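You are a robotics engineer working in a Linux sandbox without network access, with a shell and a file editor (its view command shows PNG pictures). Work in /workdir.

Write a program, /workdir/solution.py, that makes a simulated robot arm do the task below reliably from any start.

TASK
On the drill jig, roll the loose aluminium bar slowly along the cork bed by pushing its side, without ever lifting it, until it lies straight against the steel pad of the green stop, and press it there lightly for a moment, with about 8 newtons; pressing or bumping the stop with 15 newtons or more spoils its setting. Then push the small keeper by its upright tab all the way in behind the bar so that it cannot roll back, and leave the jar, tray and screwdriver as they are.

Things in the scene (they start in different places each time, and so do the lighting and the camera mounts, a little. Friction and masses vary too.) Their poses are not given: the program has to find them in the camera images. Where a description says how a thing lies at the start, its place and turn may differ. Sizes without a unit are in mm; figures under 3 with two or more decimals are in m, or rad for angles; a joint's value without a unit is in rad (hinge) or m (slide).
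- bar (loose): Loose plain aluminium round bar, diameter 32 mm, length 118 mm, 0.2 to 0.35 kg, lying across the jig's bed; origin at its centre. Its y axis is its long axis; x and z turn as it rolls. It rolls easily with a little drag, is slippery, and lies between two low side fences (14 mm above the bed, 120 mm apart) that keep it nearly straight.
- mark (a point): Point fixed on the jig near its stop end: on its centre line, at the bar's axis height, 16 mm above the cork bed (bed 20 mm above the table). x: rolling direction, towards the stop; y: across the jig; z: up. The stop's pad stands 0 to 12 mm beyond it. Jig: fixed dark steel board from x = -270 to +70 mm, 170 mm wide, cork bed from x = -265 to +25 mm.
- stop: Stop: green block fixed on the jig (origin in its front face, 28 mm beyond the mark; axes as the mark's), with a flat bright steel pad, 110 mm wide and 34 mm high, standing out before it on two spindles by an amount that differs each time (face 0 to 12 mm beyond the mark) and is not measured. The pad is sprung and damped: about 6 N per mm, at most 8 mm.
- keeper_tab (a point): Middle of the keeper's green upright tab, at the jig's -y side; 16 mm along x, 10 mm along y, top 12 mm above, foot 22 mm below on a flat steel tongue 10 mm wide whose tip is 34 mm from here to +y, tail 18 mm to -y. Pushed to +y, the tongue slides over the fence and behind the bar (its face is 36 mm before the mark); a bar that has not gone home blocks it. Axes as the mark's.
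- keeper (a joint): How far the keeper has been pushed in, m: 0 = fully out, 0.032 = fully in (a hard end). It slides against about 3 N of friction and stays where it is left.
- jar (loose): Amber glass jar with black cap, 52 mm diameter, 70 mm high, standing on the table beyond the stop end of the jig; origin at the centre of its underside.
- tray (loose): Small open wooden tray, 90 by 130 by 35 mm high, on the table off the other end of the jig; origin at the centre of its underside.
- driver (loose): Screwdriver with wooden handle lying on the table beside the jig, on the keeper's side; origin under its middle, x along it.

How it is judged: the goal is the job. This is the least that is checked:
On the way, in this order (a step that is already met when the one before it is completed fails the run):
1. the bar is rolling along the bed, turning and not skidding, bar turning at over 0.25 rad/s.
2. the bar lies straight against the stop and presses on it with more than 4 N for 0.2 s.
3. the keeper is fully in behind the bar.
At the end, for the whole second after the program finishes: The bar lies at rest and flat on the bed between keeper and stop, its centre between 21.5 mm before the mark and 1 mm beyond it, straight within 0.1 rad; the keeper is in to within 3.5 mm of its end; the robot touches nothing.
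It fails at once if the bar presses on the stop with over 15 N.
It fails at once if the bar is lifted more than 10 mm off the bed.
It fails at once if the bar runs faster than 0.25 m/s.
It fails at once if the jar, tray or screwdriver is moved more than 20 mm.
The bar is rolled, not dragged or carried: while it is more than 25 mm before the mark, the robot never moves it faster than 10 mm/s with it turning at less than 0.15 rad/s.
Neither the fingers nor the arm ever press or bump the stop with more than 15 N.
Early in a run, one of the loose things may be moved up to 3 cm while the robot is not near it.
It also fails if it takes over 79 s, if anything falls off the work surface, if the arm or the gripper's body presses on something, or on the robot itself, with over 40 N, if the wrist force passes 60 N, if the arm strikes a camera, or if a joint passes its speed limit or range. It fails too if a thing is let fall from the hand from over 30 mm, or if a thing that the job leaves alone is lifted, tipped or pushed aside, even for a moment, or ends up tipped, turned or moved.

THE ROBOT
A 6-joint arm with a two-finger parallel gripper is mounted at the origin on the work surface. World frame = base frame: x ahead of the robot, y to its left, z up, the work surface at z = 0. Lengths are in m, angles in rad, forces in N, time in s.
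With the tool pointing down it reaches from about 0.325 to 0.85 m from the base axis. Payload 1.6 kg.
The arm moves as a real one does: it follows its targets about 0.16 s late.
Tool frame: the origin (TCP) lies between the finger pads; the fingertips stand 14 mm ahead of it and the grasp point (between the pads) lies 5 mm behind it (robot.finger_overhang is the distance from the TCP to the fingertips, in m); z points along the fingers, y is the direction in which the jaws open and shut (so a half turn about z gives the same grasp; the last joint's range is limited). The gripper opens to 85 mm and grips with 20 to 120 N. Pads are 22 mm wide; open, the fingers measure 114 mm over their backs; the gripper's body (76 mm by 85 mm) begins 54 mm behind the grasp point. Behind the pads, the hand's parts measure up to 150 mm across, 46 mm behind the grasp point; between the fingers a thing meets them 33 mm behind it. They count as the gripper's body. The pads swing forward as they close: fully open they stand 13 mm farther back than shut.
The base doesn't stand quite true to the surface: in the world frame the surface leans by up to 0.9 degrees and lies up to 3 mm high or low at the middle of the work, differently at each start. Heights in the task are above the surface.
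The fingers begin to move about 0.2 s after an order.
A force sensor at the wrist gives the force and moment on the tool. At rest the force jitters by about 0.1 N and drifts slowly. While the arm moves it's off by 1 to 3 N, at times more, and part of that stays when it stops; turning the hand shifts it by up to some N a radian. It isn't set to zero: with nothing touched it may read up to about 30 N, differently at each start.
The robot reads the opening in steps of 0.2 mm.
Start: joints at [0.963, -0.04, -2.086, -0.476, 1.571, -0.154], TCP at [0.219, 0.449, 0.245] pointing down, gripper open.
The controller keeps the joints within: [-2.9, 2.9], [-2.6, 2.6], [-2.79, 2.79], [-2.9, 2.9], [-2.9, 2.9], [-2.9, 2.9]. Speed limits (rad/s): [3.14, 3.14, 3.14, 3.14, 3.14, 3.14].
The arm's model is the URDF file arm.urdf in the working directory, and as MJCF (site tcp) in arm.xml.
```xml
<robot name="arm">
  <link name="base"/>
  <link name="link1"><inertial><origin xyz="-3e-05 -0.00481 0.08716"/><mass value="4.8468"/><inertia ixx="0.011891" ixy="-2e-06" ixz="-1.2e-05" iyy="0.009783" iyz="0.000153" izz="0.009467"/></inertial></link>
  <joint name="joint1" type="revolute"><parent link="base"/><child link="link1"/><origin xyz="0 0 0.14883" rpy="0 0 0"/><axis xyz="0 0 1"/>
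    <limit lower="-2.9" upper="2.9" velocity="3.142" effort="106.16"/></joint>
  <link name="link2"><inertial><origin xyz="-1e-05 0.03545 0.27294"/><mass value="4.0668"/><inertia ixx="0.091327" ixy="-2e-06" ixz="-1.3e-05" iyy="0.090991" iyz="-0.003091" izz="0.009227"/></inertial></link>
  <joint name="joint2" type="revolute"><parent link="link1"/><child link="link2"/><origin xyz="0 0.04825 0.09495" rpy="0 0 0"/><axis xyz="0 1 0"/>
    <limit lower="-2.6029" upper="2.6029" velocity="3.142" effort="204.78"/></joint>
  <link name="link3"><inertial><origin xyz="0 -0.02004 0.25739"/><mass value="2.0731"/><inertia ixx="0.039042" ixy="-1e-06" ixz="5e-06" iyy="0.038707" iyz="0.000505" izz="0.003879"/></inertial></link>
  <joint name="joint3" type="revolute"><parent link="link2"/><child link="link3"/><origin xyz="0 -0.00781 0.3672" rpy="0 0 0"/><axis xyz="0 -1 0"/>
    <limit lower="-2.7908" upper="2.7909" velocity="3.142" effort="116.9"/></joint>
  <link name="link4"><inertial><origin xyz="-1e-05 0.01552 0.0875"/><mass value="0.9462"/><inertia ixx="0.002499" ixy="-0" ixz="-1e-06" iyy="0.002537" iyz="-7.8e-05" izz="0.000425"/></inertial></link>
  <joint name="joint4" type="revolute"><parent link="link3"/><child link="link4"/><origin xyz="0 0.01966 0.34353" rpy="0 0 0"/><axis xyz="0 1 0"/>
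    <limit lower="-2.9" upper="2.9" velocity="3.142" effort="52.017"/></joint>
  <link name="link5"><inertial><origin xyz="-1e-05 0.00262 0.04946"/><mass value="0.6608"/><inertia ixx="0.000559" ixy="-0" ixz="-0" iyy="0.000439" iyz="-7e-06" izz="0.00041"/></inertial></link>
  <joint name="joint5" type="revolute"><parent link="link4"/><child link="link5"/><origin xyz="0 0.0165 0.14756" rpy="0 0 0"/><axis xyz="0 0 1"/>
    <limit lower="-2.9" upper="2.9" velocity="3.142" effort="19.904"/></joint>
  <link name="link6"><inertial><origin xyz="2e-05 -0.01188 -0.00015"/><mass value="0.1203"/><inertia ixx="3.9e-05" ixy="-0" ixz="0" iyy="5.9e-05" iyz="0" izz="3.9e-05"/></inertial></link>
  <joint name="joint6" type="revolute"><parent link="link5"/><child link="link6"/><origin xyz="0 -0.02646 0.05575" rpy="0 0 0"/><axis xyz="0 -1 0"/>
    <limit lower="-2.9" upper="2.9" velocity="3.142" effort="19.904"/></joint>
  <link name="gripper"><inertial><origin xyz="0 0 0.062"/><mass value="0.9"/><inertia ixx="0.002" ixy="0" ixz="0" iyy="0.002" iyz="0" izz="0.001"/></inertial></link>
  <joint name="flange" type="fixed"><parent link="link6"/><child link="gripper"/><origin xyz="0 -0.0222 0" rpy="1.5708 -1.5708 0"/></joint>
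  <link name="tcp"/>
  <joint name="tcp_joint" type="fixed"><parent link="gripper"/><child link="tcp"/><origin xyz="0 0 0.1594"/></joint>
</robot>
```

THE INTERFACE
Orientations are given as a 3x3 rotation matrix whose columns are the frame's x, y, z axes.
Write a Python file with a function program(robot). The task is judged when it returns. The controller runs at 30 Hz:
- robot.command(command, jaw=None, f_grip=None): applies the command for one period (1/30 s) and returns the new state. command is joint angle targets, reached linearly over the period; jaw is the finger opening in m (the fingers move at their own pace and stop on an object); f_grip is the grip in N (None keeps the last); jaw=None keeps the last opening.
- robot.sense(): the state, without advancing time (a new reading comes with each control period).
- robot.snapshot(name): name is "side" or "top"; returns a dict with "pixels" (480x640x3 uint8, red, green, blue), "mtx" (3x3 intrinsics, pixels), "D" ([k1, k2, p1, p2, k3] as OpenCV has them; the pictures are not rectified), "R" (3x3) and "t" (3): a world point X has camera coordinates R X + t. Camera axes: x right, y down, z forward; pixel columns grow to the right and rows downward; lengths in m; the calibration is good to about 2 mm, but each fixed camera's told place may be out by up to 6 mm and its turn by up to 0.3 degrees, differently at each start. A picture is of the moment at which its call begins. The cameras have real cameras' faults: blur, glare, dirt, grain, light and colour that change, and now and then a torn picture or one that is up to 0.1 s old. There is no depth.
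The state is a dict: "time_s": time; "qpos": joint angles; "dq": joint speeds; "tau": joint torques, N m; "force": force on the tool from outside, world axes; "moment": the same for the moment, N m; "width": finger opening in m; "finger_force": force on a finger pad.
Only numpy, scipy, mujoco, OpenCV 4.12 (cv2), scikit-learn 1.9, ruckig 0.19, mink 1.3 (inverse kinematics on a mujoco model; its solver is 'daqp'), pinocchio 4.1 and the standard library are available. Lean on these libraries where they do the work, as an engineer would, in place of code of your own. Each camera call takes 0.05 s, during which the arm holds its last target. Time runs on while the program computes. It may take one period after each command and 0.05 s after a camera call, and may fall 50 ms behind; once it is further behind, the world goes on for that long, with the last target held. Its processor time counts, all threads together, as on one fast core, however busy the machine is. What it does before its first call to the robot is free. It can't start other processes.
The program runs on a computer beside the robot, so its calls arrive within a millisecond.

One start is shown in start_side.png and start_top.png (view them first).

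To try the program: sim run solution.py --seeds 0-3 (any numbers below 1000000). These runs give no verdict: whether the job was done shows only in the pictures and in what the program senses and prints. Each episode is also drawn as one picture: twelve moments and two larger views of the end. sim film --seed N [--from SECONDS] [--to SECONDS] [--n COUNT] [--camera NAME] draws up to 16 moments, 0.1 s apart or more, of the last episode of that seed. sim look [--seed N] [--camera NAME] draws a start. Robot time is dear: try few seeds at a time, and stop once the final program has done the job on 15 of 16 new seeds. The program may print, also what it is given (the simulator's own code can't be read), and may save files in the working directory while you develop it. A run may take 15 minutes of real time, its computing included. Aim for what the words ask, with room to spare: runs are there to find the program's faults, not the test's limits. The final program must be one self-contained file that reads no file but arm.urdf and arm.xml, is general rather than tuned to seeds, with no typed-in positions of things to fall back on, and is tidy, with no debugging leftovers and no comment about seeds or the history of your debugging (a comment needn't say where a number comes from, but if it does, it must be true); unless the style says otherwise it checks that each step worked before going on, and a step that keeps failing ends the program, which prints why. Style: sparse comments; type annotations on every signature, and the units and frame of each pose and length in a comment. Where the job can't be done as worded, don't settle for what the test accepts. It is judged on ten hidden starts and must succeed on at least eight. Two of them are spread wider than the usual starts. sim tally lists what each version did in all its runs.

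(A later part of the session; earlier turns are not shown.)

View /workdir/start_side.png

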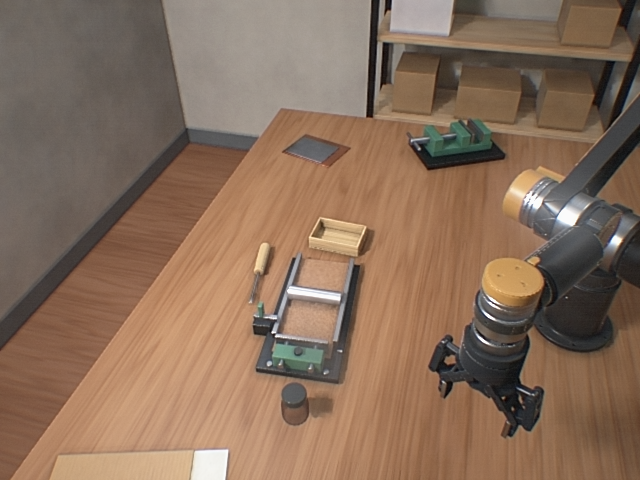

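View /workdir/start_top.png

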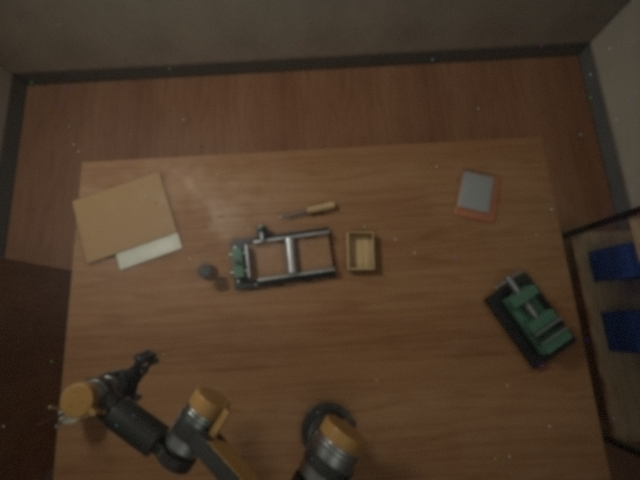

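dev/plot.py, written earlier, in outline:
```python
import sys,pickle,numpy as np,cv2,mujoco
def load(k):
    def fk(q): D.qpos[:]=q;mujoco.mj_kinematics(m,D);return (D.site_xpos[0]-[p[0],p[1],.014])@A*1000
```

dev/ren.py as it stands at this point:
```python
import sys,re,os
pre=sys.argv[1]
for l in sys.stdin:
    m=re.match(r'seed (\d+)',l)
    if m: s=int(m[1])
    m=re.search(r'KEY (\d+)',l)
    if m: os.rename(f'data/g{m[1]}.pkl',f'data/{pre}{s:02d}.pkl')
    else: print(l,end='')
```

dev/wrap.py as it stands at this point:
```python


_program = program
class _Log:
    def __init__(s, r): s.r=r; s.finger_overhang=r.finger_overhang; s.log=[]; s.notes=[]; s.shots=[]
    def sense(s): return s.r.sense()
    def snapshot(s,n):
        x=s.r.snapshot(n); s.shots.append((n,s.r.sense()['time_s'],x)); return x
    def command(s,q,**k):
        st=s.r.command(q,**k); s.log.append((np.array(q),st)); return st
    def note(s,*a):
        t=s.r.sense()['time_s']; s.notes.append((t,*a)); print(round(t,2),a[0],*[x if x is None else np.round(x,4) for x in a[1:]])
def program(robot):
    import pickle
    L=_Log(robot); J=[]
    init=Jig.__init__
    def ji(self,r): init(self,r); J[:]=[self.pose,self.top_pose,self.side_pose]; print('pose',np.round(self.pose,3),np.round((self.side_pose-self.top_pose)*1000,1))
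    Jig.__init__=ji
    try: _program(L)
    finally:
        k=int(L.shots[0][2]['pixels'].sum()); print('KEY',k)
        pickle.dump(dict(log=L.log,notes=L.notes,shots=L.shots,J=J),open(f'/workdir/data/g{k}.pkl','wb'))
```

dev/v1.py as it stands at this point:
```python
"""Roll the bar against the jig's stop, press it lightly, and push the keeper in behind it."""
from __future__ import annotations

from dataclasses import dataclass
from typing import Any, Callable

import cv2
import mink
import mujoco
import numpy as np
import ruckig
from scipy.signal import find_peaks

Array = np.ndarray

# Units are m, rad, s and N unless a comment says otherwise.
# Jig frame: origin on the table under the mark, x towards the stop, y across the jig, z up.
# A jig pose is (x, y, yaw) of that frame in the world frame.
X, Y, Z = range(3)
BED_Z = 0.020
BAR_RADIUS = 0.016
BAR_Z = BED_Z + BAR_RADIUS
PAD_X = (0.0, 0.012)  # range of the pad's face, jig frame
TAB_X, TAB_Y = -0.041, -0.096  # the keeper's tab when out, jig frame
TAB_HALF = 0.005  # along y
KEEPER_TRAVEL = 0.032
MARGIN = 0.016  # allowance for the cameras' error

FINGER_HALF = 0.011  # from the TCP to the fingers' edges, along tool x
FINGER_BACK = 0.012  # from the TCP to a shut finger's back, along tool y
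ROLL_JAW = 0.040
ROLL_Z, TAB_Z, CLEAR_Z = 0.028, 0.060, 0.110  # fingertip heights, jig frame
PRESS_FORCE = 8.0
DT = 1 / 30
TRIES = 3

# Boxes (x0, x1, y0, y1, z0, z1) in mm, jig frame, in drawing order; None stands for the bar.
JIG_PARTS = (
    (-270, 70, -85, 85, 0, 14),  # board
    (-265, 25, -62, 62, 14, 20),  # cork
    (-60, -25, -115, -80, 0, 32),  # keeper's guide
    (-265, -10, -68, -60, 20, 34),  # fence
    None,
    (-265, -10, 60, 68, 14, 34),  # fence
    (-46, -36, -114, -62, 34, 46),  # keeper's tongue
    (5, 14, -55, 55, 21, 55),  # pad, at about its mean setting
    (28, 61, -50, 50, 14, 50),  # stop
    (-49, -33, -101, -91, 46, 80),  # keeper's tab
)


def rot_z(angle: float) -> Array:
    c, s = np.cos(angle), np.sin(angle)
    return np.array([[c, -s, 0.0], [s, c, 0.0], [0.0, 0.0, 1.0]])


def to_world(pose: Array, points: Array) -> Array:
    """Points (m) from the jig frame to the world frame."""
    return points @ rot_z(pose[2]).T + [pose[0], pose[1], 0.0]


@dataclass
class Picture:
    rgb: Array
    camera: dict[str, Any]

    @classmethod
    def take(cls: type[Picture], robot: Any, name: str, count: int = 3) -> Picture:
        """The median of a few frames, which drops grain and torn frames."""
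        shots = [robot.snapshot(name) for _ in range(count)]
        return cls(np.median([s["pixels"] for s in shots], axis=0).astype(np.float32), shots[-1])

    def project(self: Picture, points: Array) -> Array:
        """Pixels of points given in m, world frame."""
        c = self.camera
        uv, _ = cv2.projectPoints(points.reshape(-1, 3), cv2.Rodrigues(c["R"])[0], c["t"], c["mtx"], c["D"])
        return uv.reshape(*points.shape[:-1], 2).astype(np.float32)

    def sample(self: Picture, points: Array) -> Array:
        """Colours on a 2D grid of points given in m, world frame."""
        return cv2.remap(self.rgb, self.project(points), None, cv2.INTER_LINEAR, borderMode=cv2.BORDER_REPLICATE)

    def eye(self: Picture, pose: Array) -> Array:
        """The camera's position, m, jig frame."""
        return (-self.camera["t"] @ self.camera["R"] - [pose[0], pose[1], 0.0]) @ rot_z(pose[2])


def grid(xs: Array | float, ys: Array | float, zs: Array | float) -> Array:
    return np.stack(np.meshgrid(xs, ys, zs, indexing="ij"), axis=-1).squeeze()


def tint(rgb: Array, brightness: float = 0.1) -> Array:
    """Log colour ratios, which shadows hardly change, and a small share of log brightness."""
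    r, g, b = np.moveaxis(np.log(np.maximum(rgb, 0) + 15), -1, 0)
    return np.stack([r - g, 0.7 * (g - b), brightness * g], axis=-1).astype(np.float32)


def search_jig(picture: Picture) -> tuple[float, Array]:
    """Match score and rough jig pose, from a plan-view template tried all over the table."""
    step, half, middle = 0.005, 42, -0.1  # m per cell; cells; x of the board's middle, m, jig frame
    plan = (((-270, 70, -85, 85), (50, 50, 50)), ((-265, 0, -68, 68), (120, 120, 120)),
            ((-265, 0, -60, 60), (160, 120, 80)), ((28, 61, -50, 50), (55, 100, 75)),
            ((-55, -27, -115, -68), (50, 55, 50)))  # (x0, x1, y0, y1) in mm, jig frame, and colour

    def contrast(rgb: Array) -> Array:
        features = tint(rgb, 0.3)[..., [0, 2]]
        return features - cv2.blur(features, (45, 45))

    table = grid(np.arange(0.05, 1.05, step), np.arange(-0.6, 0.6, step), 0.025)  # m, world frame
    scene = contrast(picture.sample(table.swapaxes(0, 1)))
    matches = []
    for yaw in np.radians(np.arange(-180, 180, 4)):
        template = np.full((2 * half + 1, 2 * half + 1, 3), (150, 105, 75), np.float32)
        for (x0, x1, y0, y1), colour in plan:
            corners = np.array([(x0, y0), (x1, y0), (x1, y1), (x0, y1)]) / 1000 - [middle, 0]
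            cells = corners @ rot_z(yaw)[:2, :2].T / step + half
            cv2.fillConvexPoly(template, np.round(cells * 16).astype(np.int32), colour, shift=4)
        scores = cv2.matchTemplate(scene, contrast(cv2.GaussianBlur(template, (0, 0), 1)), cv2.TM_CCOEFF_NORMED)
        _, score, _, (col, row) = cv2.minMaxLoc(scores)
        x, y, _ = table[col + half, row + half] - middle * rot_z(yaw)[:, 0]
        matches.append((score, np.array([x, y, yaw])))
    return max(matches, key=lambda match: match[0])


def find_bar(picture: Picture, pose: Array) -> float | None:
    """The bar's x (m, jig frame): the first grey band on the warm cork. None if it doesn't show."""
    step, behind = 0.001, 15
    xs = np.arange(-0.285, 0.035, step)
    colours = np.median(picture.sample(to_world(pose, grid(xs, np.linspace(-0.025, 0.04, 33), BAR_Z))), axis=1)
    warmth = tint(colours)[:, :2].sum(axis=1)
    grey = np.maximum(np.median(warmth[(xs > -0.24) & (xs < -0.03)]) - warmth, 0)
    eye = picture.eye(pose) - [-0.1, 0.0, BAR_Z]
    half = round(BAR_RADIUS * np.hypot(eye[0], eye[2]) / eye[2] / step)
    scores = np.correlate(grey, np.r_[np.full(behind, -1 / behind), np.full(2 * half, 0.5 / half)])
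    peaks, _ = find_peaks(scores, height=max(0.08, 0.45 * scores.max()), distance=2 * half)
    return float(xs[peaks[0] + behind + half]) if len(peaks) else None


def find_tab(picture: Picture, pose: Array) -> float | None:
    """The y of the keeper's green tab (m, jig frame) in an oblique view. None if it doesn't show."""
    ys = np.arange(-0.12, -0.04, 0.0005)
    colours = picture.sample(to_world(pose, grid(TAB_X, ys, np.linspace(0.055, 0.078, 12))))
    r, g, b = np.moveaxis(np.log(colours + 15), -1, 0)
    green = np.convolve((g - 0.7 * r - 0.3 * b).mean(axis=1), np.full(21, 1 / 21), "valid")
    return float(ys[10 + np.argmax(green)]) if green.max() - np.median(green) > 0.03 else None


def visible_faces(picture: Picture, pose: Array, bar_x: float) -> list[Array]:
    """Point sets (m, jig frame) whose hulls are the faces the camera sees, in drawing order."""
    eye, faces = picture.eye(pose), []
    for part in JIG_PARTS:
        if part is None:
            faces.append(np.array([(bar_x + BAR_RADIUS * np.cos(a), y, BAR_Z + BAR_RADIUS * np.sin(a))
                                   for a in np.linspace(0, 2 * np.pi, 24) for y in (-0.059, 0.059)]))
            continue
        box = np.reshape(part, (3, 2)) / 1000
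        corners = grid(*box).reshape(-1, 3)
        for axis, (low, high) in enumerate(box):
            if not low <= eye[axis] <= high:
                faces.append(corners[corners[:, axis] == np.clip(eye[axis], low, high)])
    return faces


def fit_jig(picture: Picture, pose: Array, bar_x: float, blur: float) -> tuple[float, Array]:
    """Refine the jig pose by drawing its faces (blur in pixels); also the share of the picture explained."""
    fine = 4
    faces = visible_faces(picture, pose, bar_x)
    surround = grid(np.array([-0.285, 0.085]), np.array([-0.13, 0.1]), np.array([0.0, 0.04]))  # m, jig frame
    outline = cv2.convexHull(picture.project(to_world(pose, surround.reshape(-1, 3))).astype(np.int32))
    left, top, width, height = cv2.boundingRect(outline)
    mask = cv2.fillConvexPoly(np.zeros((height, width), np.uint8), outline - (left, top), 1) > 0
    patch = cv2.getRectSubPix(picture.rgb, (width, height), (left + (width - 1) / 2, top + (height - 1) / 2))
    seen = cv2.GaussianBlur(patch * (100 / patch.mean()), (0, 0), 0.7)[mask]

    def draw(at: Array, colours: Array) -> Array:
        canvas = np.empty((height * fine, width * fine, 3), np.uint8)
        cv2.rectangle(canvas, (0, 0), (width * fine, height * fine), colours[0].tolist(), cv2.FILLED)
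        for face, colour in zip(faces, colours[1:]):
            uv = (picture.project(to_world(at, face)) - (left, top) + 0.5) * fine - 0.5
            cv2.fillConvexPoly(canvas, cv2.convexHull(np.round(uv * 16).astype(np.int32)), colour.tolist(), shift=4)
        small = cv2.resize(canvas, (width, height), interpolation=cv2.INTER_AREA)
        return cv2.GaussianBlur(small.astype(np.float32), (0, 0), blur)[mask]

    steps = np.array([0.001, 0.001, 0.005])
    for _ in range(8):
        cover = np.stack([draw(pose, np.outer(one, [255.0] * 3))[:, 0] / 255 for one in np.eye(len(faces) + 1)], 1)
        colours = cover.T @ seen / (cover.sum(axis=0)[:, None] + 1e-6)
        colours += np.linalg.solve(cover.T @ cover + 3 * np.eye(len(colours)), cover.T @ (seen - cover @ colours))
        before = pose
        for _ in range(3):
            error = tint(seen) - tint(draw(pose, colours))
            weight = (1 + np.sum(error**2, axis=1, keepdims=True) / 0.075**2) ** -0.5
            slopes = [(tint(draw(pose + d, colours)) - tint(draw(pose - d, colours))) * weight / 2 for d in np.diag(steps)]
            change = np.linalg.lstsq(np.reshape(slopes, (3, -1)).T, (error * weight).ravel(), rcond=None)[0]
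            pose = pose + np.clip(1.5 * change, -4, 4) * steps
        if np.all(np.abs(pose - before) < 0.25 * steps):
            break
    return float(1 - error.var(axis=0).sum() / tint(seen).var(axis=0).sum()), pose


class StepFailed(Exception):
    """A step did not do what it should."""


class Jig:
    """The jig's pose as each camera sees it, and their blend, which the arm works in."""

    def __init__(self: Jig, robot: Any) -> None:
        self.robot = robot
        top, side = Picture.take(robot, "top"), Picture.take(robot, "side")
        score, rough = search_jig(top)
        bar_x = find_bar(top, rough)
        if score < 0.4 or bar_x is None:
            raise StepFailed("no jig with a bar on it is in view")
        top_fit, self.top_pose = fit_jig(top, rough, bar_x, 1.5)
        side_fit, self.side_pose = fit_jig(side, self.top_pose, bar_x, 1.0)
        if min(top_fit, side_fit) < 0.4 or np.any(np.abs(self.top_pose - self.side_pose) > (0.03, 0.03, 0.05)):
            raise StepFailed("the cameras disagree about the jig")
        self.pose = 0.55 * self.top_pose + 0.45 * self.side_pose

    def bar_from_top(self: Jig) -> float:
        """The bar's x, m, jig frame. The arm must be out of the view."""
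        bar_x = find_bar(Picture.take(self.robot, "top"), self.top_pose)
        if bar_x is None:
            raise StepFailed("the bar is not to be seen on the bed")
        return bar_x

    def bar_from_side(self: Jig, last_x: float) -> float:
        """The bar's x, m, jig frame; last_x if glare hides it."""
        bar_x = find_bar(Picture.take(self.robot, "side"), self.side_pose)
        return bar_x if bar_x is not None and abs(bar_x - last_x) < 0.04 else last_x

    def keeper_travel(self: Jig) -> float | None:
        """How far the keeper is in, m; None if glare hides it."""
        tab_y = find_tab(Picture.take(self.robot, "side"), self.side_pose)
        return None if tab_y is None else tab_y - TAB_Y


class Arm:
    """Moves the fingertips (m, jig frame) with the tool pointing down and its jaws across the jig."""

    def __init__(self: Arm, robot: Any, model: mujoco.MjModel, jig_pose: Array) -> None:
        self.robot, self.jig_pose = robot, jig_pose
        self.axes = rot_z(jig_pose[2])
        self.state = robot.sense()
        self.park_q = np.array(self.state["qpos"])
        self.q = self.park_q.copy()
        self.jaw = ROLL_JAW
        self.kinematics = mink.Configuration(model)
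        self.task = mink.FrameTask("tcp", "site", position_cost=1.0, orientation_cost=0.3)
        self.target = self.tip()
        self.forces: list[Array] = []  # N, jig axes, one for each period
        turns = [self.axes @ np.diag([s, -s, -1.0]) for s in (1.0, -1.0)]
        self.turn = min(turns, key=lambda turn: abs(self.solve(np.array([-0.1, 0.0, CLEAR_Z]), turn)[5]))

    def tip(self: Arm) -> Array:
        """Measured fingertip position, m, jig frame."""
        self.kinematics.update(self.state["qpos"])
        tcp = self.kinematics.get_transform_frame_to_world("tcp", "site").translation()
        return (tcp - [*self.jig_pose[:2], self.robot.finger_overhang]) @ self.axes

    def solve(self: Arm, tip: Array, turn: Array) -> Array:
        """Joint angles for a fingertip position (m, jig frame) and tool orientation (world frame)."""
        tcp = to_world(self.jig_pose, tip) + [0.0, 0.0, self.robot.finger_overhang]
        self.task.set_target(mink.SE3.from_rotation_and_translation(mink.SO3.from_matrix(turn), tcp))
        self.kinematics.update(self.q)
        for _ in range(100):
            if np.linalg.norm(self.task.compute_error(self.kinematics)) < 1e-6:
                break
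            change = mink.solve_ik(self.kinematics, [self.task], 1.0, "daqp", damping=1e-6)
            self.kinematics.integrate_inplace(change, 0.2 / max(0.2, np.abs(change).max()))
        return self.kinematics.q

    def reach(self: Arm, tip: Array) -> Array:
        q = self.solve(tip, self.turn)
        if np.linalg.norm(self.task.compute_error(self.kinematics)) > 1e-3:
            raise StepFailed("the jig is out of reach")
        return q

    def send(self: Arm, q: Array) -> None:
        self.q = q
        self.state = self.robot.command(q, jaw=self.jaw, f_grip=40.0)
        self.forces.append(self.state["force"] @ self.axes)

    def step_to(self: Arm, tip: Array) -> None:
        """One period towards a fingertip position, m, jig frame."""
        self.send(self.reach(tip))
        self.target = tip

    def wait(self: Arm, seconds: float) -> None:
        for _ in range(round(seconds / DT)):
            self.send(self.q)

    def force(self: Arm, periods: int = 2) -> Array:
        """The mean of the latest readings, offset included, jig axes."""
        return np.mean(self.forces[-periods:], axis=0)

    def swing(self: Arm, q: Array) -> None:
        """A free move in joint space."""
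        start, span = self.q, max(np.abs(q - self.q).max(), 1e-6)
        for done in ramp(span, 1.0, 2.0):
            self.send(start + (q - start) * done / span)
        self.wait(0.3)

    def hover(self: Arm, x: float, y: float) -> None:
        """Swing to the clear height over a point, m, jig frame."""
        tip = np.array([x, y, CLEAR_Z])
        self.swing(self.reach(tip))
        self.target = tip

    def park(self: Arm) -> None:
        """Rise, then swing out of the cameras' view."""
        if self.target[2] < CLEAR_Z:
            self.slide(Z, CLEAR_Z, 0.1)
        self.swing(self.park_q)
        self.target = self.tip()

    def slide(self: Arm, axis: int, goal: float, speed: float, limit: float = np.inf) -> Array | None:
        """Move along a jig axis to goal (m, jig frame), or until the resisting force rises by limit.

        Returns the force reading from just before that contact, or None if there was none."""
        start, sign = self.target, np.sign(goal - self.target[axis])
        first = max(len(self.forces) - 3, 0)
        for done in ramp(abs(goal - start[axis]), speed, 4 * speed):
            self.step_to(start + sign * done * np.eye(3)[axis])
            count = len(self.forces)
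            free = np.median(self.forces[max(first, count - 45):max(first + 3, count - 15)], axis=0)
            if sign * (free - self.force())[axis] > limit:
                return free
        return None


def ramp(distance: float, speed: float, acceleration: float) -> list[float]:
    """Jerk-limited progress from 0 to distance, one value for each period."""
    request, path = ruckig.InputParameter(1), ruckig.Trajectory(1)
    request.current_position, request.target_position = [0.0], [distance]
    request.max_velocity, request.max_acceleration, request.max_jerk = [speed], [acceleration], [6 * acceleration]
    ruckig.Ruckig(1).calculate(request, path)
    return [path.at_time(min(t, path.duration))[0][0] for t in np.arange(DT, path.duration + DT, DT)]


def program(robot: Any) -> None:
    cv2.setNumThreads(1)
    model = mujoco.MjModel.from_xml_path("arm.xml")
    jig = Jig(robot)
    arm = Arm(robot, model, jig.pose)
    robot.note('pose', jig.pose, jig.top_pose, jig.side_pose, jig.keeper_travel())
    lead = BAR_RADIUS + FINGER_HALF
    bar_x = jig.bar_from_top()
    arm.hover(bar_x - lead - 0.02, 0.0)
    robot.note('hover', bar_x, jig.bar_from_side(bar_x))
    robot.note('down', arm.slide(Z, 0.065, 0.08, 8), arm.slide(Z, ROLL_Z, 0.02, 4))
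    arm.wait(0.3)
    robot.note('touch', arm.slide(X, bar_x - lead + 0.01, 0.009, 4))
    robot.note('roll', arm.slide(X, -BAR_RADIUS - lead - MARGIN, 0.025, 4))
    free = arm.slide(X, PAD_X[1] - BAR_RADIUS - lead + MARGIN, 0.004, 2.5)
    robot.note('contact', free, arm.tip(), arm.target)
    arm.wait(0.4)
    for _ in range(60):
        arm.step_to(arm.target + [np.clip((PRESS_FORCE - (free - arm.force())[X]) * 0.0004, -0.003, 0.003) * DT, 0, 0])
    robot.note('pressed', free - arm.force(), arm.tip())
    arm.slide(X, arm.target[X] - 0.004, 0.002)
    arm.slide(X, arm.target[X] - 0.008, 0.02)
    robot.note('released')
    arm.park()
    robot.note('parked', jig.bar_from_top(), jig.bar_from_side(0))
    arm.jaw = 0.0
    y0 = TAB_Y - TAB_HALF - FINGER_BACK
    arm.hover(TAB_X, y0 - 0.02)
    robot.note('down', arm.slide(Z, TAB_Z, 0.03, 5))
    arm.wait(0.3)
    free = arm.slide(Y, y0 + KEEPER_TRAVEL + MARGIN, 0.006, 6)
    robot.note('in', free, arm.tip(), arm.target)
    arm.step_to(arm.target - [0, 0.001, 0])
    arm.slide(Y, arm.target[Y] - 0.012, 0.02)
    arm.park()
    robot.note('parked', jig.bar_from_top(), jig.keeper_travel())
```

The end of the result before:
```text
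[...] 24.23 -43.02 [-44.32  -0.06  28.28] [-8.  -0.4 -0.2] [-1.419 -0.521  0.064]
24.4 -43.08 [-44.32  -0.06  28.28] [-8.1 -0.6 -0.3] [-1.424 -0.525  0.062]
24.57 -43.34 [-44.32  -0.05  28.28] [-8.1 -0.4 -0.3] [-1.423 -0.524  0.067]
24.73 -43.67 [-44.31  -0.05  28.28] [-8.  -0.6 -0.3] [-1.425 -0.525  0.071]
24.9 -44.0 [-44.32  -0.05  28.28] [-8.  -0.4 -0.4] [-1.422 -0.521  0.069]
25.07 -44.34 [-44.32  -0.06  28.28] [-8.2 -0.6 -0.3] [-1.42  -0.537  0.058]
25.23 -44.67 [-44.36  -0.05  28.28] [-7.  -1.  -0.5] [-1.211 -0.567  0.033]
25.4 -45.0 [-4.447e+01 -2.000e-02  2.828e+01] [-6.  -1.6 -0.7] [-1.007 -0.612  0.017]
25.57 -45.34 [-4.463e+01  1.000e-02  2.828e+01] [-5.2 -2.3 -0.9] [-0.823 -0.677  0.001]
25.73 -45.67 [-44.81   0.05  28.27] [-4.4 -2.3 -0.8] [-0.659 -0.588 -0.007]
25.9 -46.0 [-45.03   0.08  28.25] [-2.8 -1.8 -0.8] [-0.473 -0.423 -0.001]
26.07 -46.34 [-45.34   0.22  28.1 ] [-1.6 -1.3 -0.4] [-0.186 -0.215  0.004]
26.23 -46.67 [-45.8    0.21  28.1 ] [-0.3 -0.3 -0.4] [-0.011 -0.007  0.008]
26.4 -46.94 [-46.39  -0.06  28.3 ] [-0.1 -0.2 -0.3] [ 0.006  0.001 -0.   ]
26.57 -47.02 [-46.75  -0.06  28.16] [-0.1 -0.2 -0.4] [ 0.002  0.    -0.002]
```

```bash
cd /workdir; python - <<'E'
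s=open('dev/v1.py').read()
s=s[:s.index("def program(")]
s=s.replace("from typing import Any, Callable","from typing import Any")
s=s.replace("g - 0.7 * r - 0.3 * b","g - (r + b) / 2")
s=s.replace("TAB_X, TAB_Y = -0.041, -0.096  # the keeper's tab when out, jig frame","TAB_X, TAB_Y = -0.041, -0.098  # the keeper's tab when fully out, jig frame")
s=s.replace("FINGER_BACK = 0.012","FINGER_BACK = 0.0145")
s=s.replace('''    def force(self: Arm, periods: int = 2) -> Array:
        """The mean of the latest readings, offset included, jig axes."""
        return np.mean(self.forces[-periods:], axis=0)''','''    def force(self: Arm) -> Array:
        """The force reading with single spikes dropped and its offset left in, N, jig axes."""
        return np.median(self.forces[-3:], axis=0)''')
s=s.replace("ROLL_JAW = 0.040","BAR_LEAD = FINGER_HALF + BAR_RADIUS  # from the TCP to the axis of the bar being pushed, along jig x\nROLL_JAW = 0.040  # two fingers apart keep the bar straight")
s=s.replace("MARGIN = 0.016","HOME_X = -0.027  # a bar seen short of this has not gone home, jig frame\nMARGIN = 0.018")
s=s.replace('''class Jig:''','''class BarNotHome(StepFailed):
    """The bar has to be rolled to the stop again."""


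class Jig:''')
s=s.replace("ramp(span, 1.0, 2.0)","ramp(span, 1.2, 2.5)")
s+='''def lower_behind_bar(arm: Arm, jig: Jig) -> float:
    """Bring the fingers down behind the bar and return the bar's x, m, jig frame."""
    bar_x = jig.bar_from_top()
    arm.jaw = ROLL_JAW
    arm.hover(bar_x - BAR_LEAD - MARGIN, 0.0)
    now_x = jig.bar_from_side(bar_x)
    if abs(now_x - bar_x) > 0.007:
        bar_x = now_x
        arm.hover(bar_x - BAR_LEAD - MARGIN, 0.0)
    for height, speed in ((BAR_Z + BAR_RADIUS + 0.012, 0.08), (ROLL_Z, 0.02)):
        if arm.slide(Z, height, speed, limit=5.0) is not None:
            raise StepFailed("the fingers met something on their way down behind the bar")
    arm.wait(0.2)
    return bar_x


def roll_to_stop(arm: Arm, bar_x: float) -> Array:
    """Roll the bar from bar_x (m, jig frame) onto the pad; returns the force reading just before it lands."""
    nearest, farthest = (x - BAR_RADIUS - BAR_LEAD for x in PAD_X)
    for goal, speed in ((min(bar_x - BAR_LEAD + 0.012, nearest - MARGIN), 0.009), (nearest - MARGIN, 0.025)):
        if goal > arm.target[X] + 1e-4 and arm.slide(X, goal, speed, limit=4.0) is not None:
            raise StepFailed("the bar stuck on its way to the stop")
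    free = arm.slide(X, farthest + MARGIN, 0.0045, limit=2.5)
    if free is None:
        raise StepFailed("the bar did not meet the stop")
    return free


def press(arm: Arm, free: Array) -> None:
    """Hold PRESS_FORCE for a moment; free is the unloaded force reading, jig axes."""
    highest, held = arm.target[Z] + 0.004, 0.0
    for _ in range(round(8.0 / DT)):
        push, _, lift = free - arm.force()
        held = held + DT if abs(push - PRESS_FORCE) < 0.8 and lift > -0.8 else 0.0
        if held > 0.7:
            print(f"pressed the bar on the stop with {push:.1f} N")
            return
        # The bar's back rises as it rolls into the pad. Fingers that don't follow it
        # brake the bar, and part of the push then goes into the cork, not the pad.
        velocity = np.clip([0.0006 * (PRESS_FORCE - push), 0.0, -0.001 * lift], -0.003, 0.003)
        arm.step_to(np.minimum(arm.target + velocity * DT, [np.inf, np.inf, highest]))
    raise StepFailed("the pressing force did not settle")


def seat_bar(arm: Arm, jig: Jig) -> None:
    bar_x = lower_behind_bar(arm, jig)
    try:
        press(arm, roll_to_stop(arm, bar_x))
    finally:
        # Slowly at first, or the sprung pad would throw the bar back.
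        arm.slide(X, arm.target[X] - 0.005, 0.0025)
        arm.slide(X, arm.target[X] - 0.007, 0.02)
    arm.park()
    if jig.bar_from_top() < HOME_X:
        raise BarNotHome("the bar does not lie at the stop")


def close_keeper(arm: Arm, jig: Jig) -> None:
    out_y = TAB_Y - TAB_HALF - FINGER_BACK  # fingertips against the tab when it is out, m, jig frame
    in_y = out_y + KEEPER_TRAVEL
    arm.jaw = 0.0
    arm.hover(TAB_X, out_y - MARGIN)
    if arm.slide(Z, TAB_Z, 0.03, limit=5.0) is not None:
        raise StepFailed("the fingers met something on their way down beside the keeper")
    arm.wait(0.2)
    stopped = arm.slide(Y, in_y + MARGIN, 0.006, limit=6.0) is not None
    end_y = arm.tip()[Y]
    arm.slide(Y, end_y - 0.012, 0.03)
    arm.park()
    if not stopped:
        raise StepFailed("the keeper's hard end was not felt")
    if end_y < in_y - MARGIN:
        raise BarNotHome("the keeper is blocked")
    travel = jig.keeper_travel()
    if travel is not None and travel < KEEPER_TRAVEL - 0.005:
        raise StepFailed(f"the keeper is only {travel * 1000:.0f} mm in")
    if jig.bar_from_top() < HOME_X:
        raise StepFailed("the bar does not lie between keeper and stop")


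def program(robot: Any) -> None:
    cv2.setNumThreads(1)
    model = mujoco.MjModel.from_xml_path("arm.xml")
    arm, seated = None, False
    for _ in range(TRIES):
        try:
            if arm is None:
                jig = Jig(robot)
                arm = Arm(robot, model, jig.pose)
            if not seated:
                seat_bar(arm, jig)
                seated = True
            close_keeper(arm, jig)
            print("done: the bar is at the stop and the keeper is in")
            return
        except StepFailed as failure:
            print(f"step failed: {failure}")
            seated = seated and not isinstance(failure, BarNotHome)
            if arm is not None:
                arm.park()
    print(f"giving up after {TRIES} failed tries")
'''
open('solution.py','w').write(s)
w=open('dev/wrap.py').read()
w=w.replace("    try: _program(L)","""    def spy(o,n):
        f=getattr(o,n)
        def g(*a,**k):
            r=f(*a,**k); L.note(n,r); return r
        setattr(o,n,g)
    for n in ('bar_from_top','bar_from_side','keeper_travel'): spy(Jig,n)
    sl=Arm.slide
    def slide(self,axis,goal,speed,limit=np.inf):
        rel=speed==0.0025
        if rel:
            L.note('pressed',self.tip(),self.target,len(L.shots))
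            for _ in range(5): L.snapshot('side')
        r=sl(self,axis,goal,speed,limit)
        if rel:
            self.wait(.2)
            for _ in range(5): L.snapshot('side')
        if r is not None: L.note('contact',axis,self.tip())
        return r
    Arm.slide=slide
    try: _program(L)""")
open('dev/wrap.py','w').write(w)
E
cat > dev/defl.py <<'E'
import sys,pickle; sys.path[:0]=['.','dev']
from solution import *
from plot import load
R=[]
for k in sys.argv[1:]:
    d,t,C,M,F=load(k); n=[x for x in d['notes'] if x[1]=='pressed'][0]; i=n[-1]; q=d['J'][2]
    pics=[Picture(np.median([s[2]['pixels'] for s in d['shots'][a:a+5]],0).astype(np.float32),d['shots'][i][2]) for a in (i,i+5)]
    xs=np.arange(-.05,.05,.0002)
    pr=[np.mean(p.sample(to_world(q,grid(xs,np.linspace(-.045,.045,91),.055))),1).mean(1) for p in pics]
    g=[np.gradient(cv2.GaussianBlur(p[None],(0,0),4)[0]) for p in pr]
    m=(xs>.002)&(xs<.026); j=np.argmin(np.where(m,g[1],0)); w=slice(j-25,j+26)
    sh=np.arange(-10,20); cc=[np.corrcoef(np.roll(g[0],-s)[w],g[1][w])[0,1] for s in sh]; b=int(np.clip(np.argmax(cc),1,28)); s=(sh[b]+.5*(cc[b-1]-cc[b+1])/(cc[b-1]-2*cc[b]+cc[b+1]))*.2
    a=np.searchsorted(t,n[0]); f=F[a-5:a].mean(0)-F[a+68:a+78].mean(0)
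    print(k,'edge',round(xs[j]*1000,1),'deflection mm',round(s,2),'=> N',round(6*s,1),'cc',round(cc[b],3),'wrist',f.round(1))
    im=np.full((200,1000,3),255,np.uint8)
    for p,c in zip(pr,[(0,0,255),(255,0,0)]): cv2.polylines(im,[np.int32(np.c_[np.arange(len(xs))*2,200-p*190/pr[1].max()])],False,c)
    cv2.line(im,(j*2,0),(j*2,200),(0,0,0)); R.append(im)
cv2.imwrite('pics/d.png',np.vstack(R))
E
cat solution.py dev/wrap.py > dev/t.py; sim run dev/t.py --seeds 0,3,5,24 | python dev/ren.py r; python dev/plot.py 0 3 5 24; python dev/defl.py 0 3 5 24
```

View /workdir/pics/plot.png

View /workdir/pics/d.png

```text
seed 0: ran (50.35 s, 1.57 s of it while the program computed)
  peaks (forces smoothed over 0.04 s; joint_speed as a share of its limit): {'wrist_N': 20.36, 'joint_speed': 0.38}
  printed:
    pose [0.596 0.024 1.229] [-8.5 -0.9  6. ]
    1.95 bar_from_top -0.146
    4.3 bar_from_side -0.143
    19.47 contact 0 [-0.0471 -0.0001  0.028 ]
    pressed the bar on the stop with 7.5 N
    24.2 pressed [-0.0459  0.0002  0.0282] [-0.0436  0.      0.0298] 12
    31.52 bar_from_top -0.022
    44.85 contact 1 [-0.0412 -0.0843  0.0603]
    48.83 keeper_travel 0.0335
    48.98 bar_from_top -0.023
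    done: the bar is at the stop and the keeper is in
seed 3: ran (54.53 s, 1.04 s of it while the program computed)
  peaks (forces smoothed over 0.04 s; joint_speed as a share of its limit): {'wrist_N': 22.66, 'joint_speed': 0.38}
  printed:
    pose [0.577 0.067 1.627] [ 0.7 -0.5  4.8]
    1.43 bar_from_top -0.212
    3.71 bar_from_side -0.212
    25.38 contact 0 [-0.0298  0.      0.028 ]
    pressed the bar on the stop with 7.7 N
    27.31 pressed [-0.0288 -0.      0.0282] [-0.0269  0.      0.0273] 12
    34.96 bar_from_top -0.012
    48.76 contact 1 [-0.041  -0.0829  0.0602]
    53.01 keeper_travel 0.033
    53.16 bar_from_top -0.012
    done: the bar is at the stop and the keeper is in
seed 5: ran (51.55 s, 1.3 s of it while the program computed)
  peaks (forces smoothed over 0.04 s; joint_speed as a share of its limit): {'wrist_N': 20.43, 'joint_speed': 0.38}
  printed:
    pose [0.603 0.229 1.412] [ 0.1 -2.9 -2.3]
    1.68 bar_from_top -0.216
    4.0 bar_from_side -0.216
    23.23 contact 0 [-0.0421 -0.0005  0.028 ]
    pressed the bar on the stop with 7.8 N
    26.1 pressed [-0.0411 -0.0002  0.0281] [-0.0387  0.      0.0302] 12
    33.28 bar_from_top -0.024
    46.15 contact 1 [-0.0413 -0.0864  0.0602]
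    50.03 keeper_travel 0.03
    50.18 bar_from_top -0.025
    done: the bar is at the stop and the keeper is in
seed 24: ran (51.13 s, 1.55 s of it while the program computed)
  peaks (forces smoothed over 0.04 s; joint_speed as a share of its limit): {'wrist_N': 21.77, 'joint_speed': 0.38}
  printed:
    pose [0.606 0.101 1.571] [  9.9 -18.5  -1.4]
    1.94 bar_from_top -0.166
    4.22 bar_from_side -0.167
    21.76 contact 0 [-0.0403 -0.0001  0.0281]
    pressed the bar on the stop with 7.7 N
    24.19 pressed [-0.0392  0.0002  0.0282] [-0.0367  0.      0.0301] 12
    31.88 bar_from_top -0.016
    45.31 contact 1 [-0.0411 -0.0855  0.0601]
    49.62 keeper_travel 0.0315
    49.77 bar_from_top -0.016
    done: the bar is at the stop and the keeper is in
seed 0 drawn, picture: /workdir/pics/film_26_0.png
seed 3 drawn, picture: /workdir/pics/film_26_3.png
seed 5 drawn, picture: /workdir/pics/film_26_5.png
seed 24 drawn, picture: /workdir/pics/film_26_24.png
4 run
0 edge 8.8 deflection mm 1.43 => N 8.6 cc 1.0 wrist [-7.7 -1.9 -0.5]
3 edge 22.0 deflection mm 1.36 => N 8.1 cc 1.0 wrist [-8.1  0.8 -1.2]
5 edge 13.0 deflection mm 1.5 => N 9.0 cc 0.997 wrist [-7.7 -1.5  0. ]
24 edge 13.8 deflection mm 1.29 => N 7.7 cc 0.998 wrist [-8.  -1.6  0.2]
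```

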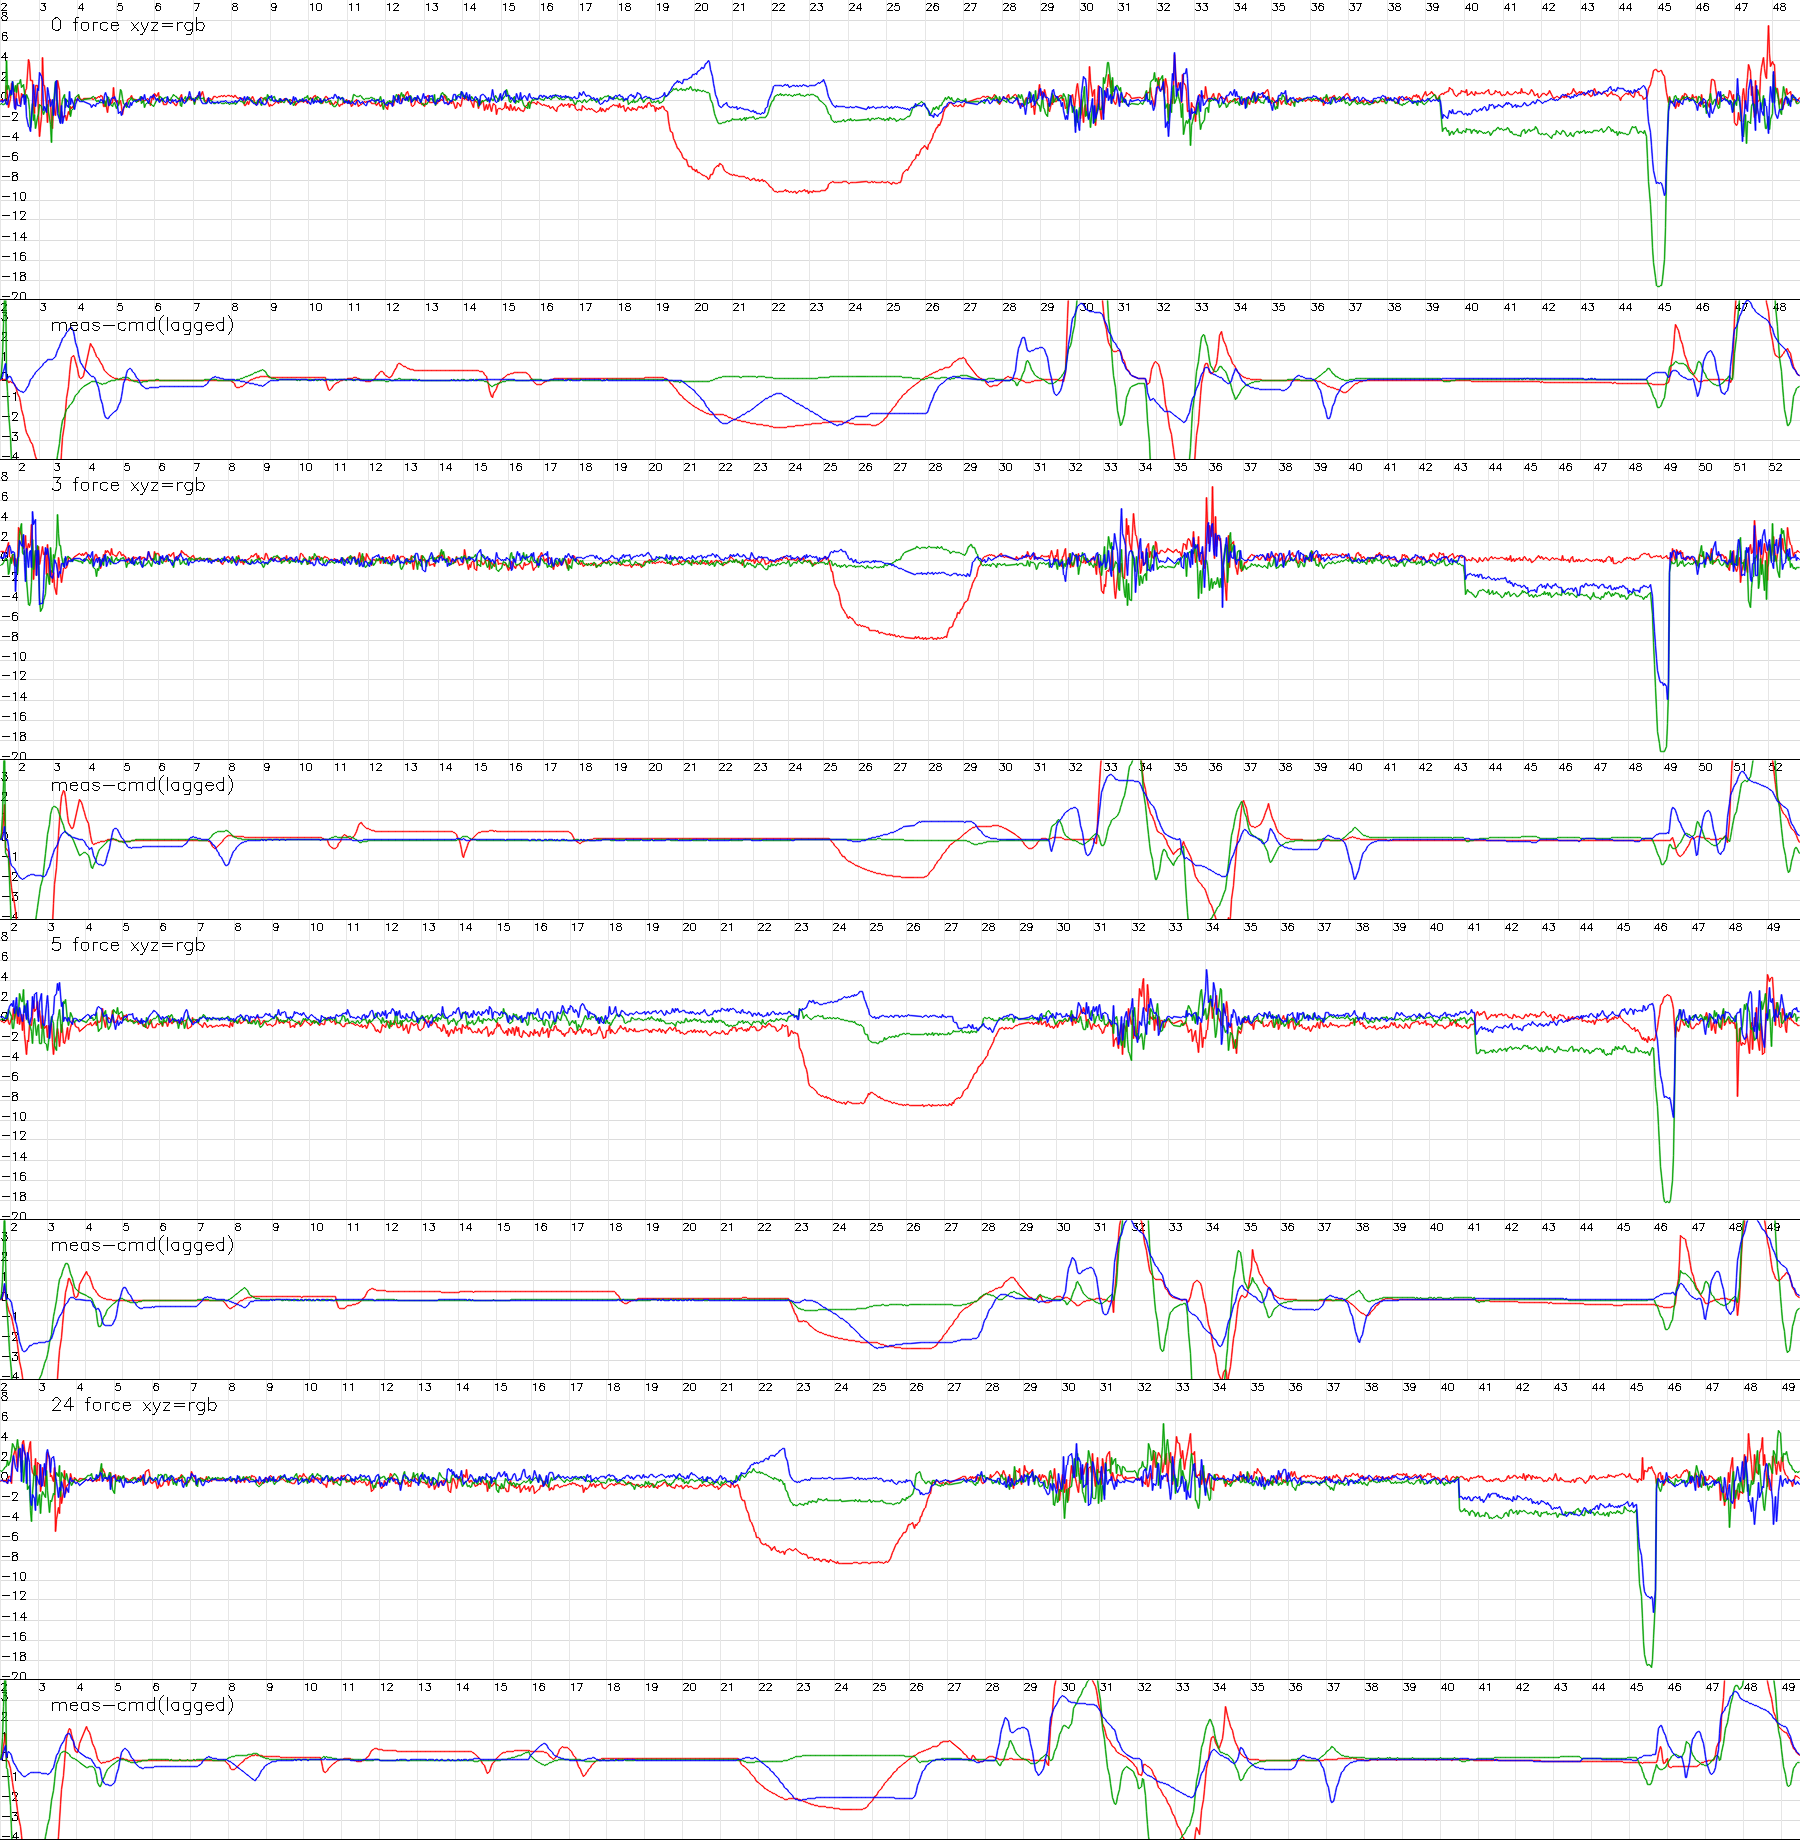

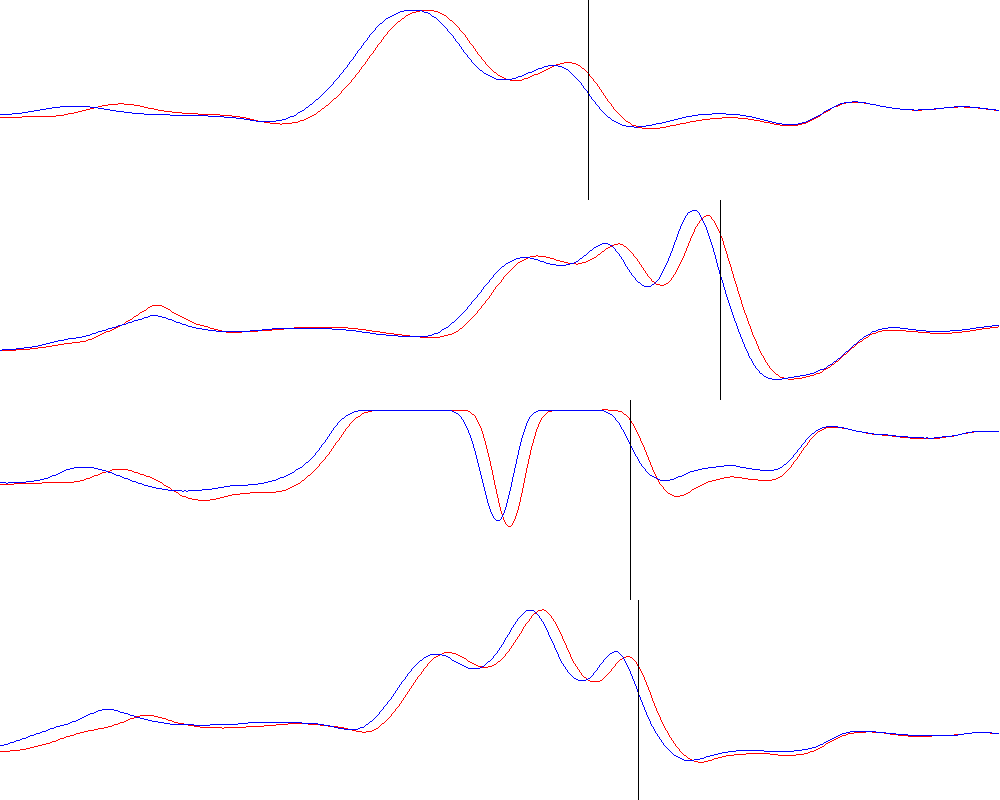

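```bash
cd /workdir; python - <<'E'
s=open('solution.py').read()
a=s.index("def find_bar"); b=s.index("def find_tab")
s=s[:a]+'''def find_bar(picture: Picture, pose: Array) -> float | None:
    """The bar's x (m, jig frame), from where the warm cork first turns grey. None if it doesn't show."""
    xs, span = np.arange(-0.295, 0.015, 0.001), 16
    colours = np.median(picture.sample(to_world(pose, grid(xs, np.linspace(-0.015, 0.04, 33), BAR_Z))), axis=1)
    warmth = tint(colours)[:, :2].sum(axis=1)
    grey = np.maximum(np.median(warmth[(xs > -0.24) & (xs < -0.03)]) - warmth, 0)
    rise = np.correlate(grey, np.repeat([-1 / span, 1 / span], span))
    edges, _ = find_peaks(rise, height=max(0.08, 0.5 * rise.max()), distance=2 * span)
    if len(edges) == 0:
        return None
    edge_x = xs[edges[0] + span]
    sight = picture.eye(pose) - [edge_x, 0.0, BAR_Z]
    return float(edge_x + BAR_RADIUS * np.hypot(sight[X], sight[Z]) / sight[Z])


'''+s[b:]
open('solution.py','w').write(s)
import sys,pickle; sys.path[:0]=['.','dev']
from solution import *
P=pickle.load(open('data/P.pk','rb'))
r=lambda x: None if x is None else round(x*1000)
for f in sorted({f for f,n in P}): print(f[6:8],[r(find_bar(Picture(P[f,n][0].rgb,P[f,n][0].camera),P[f,n][1])) for n in('top','side')],end='; ')
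print()
for k,e in ((0,8.8),(3,22),(5,13),(24,13.8)):
    d=pickle.load(open(f'data/r{k:02d}.pkl','rb')); o=[]
    for n,q in(('top',1),('side',2)):
        S=[s for m,t,s in d['shots'] if m==n][-3:]
        o.append(r(find_bar(Picture(np.median([s['pixels'] for s in S],0).astype(np.float32),S[0]),d['J'][q])))
    print(k,o,e-9.5-16)
E
```

```text
00 [-141, -134]; 01 [-180, -178]; 02 [-160, -154]; 03 [-204, -198]; 04 [-156, -152]; 05 [-209, None]; 06 [-122, -120]; 07 [-186, -179]; 08 [-133, -131]; 20 [-175, -174]; 21 [-153, -152]; 22 [-169, -166]; 23 [-153, -150]; 24 [-161, -155]; 25 [-210, -209]; 26 [-140, None]; 27 [-127, -122]; 90 [-143, -140]; 91 [-200, -195]; 92 [-165, -160]; 
0 [-19, -13] -16.7
3 [-8, -1] -3.5
5 [-19, None] -12.5
24 [-13, -10] -11.7
```

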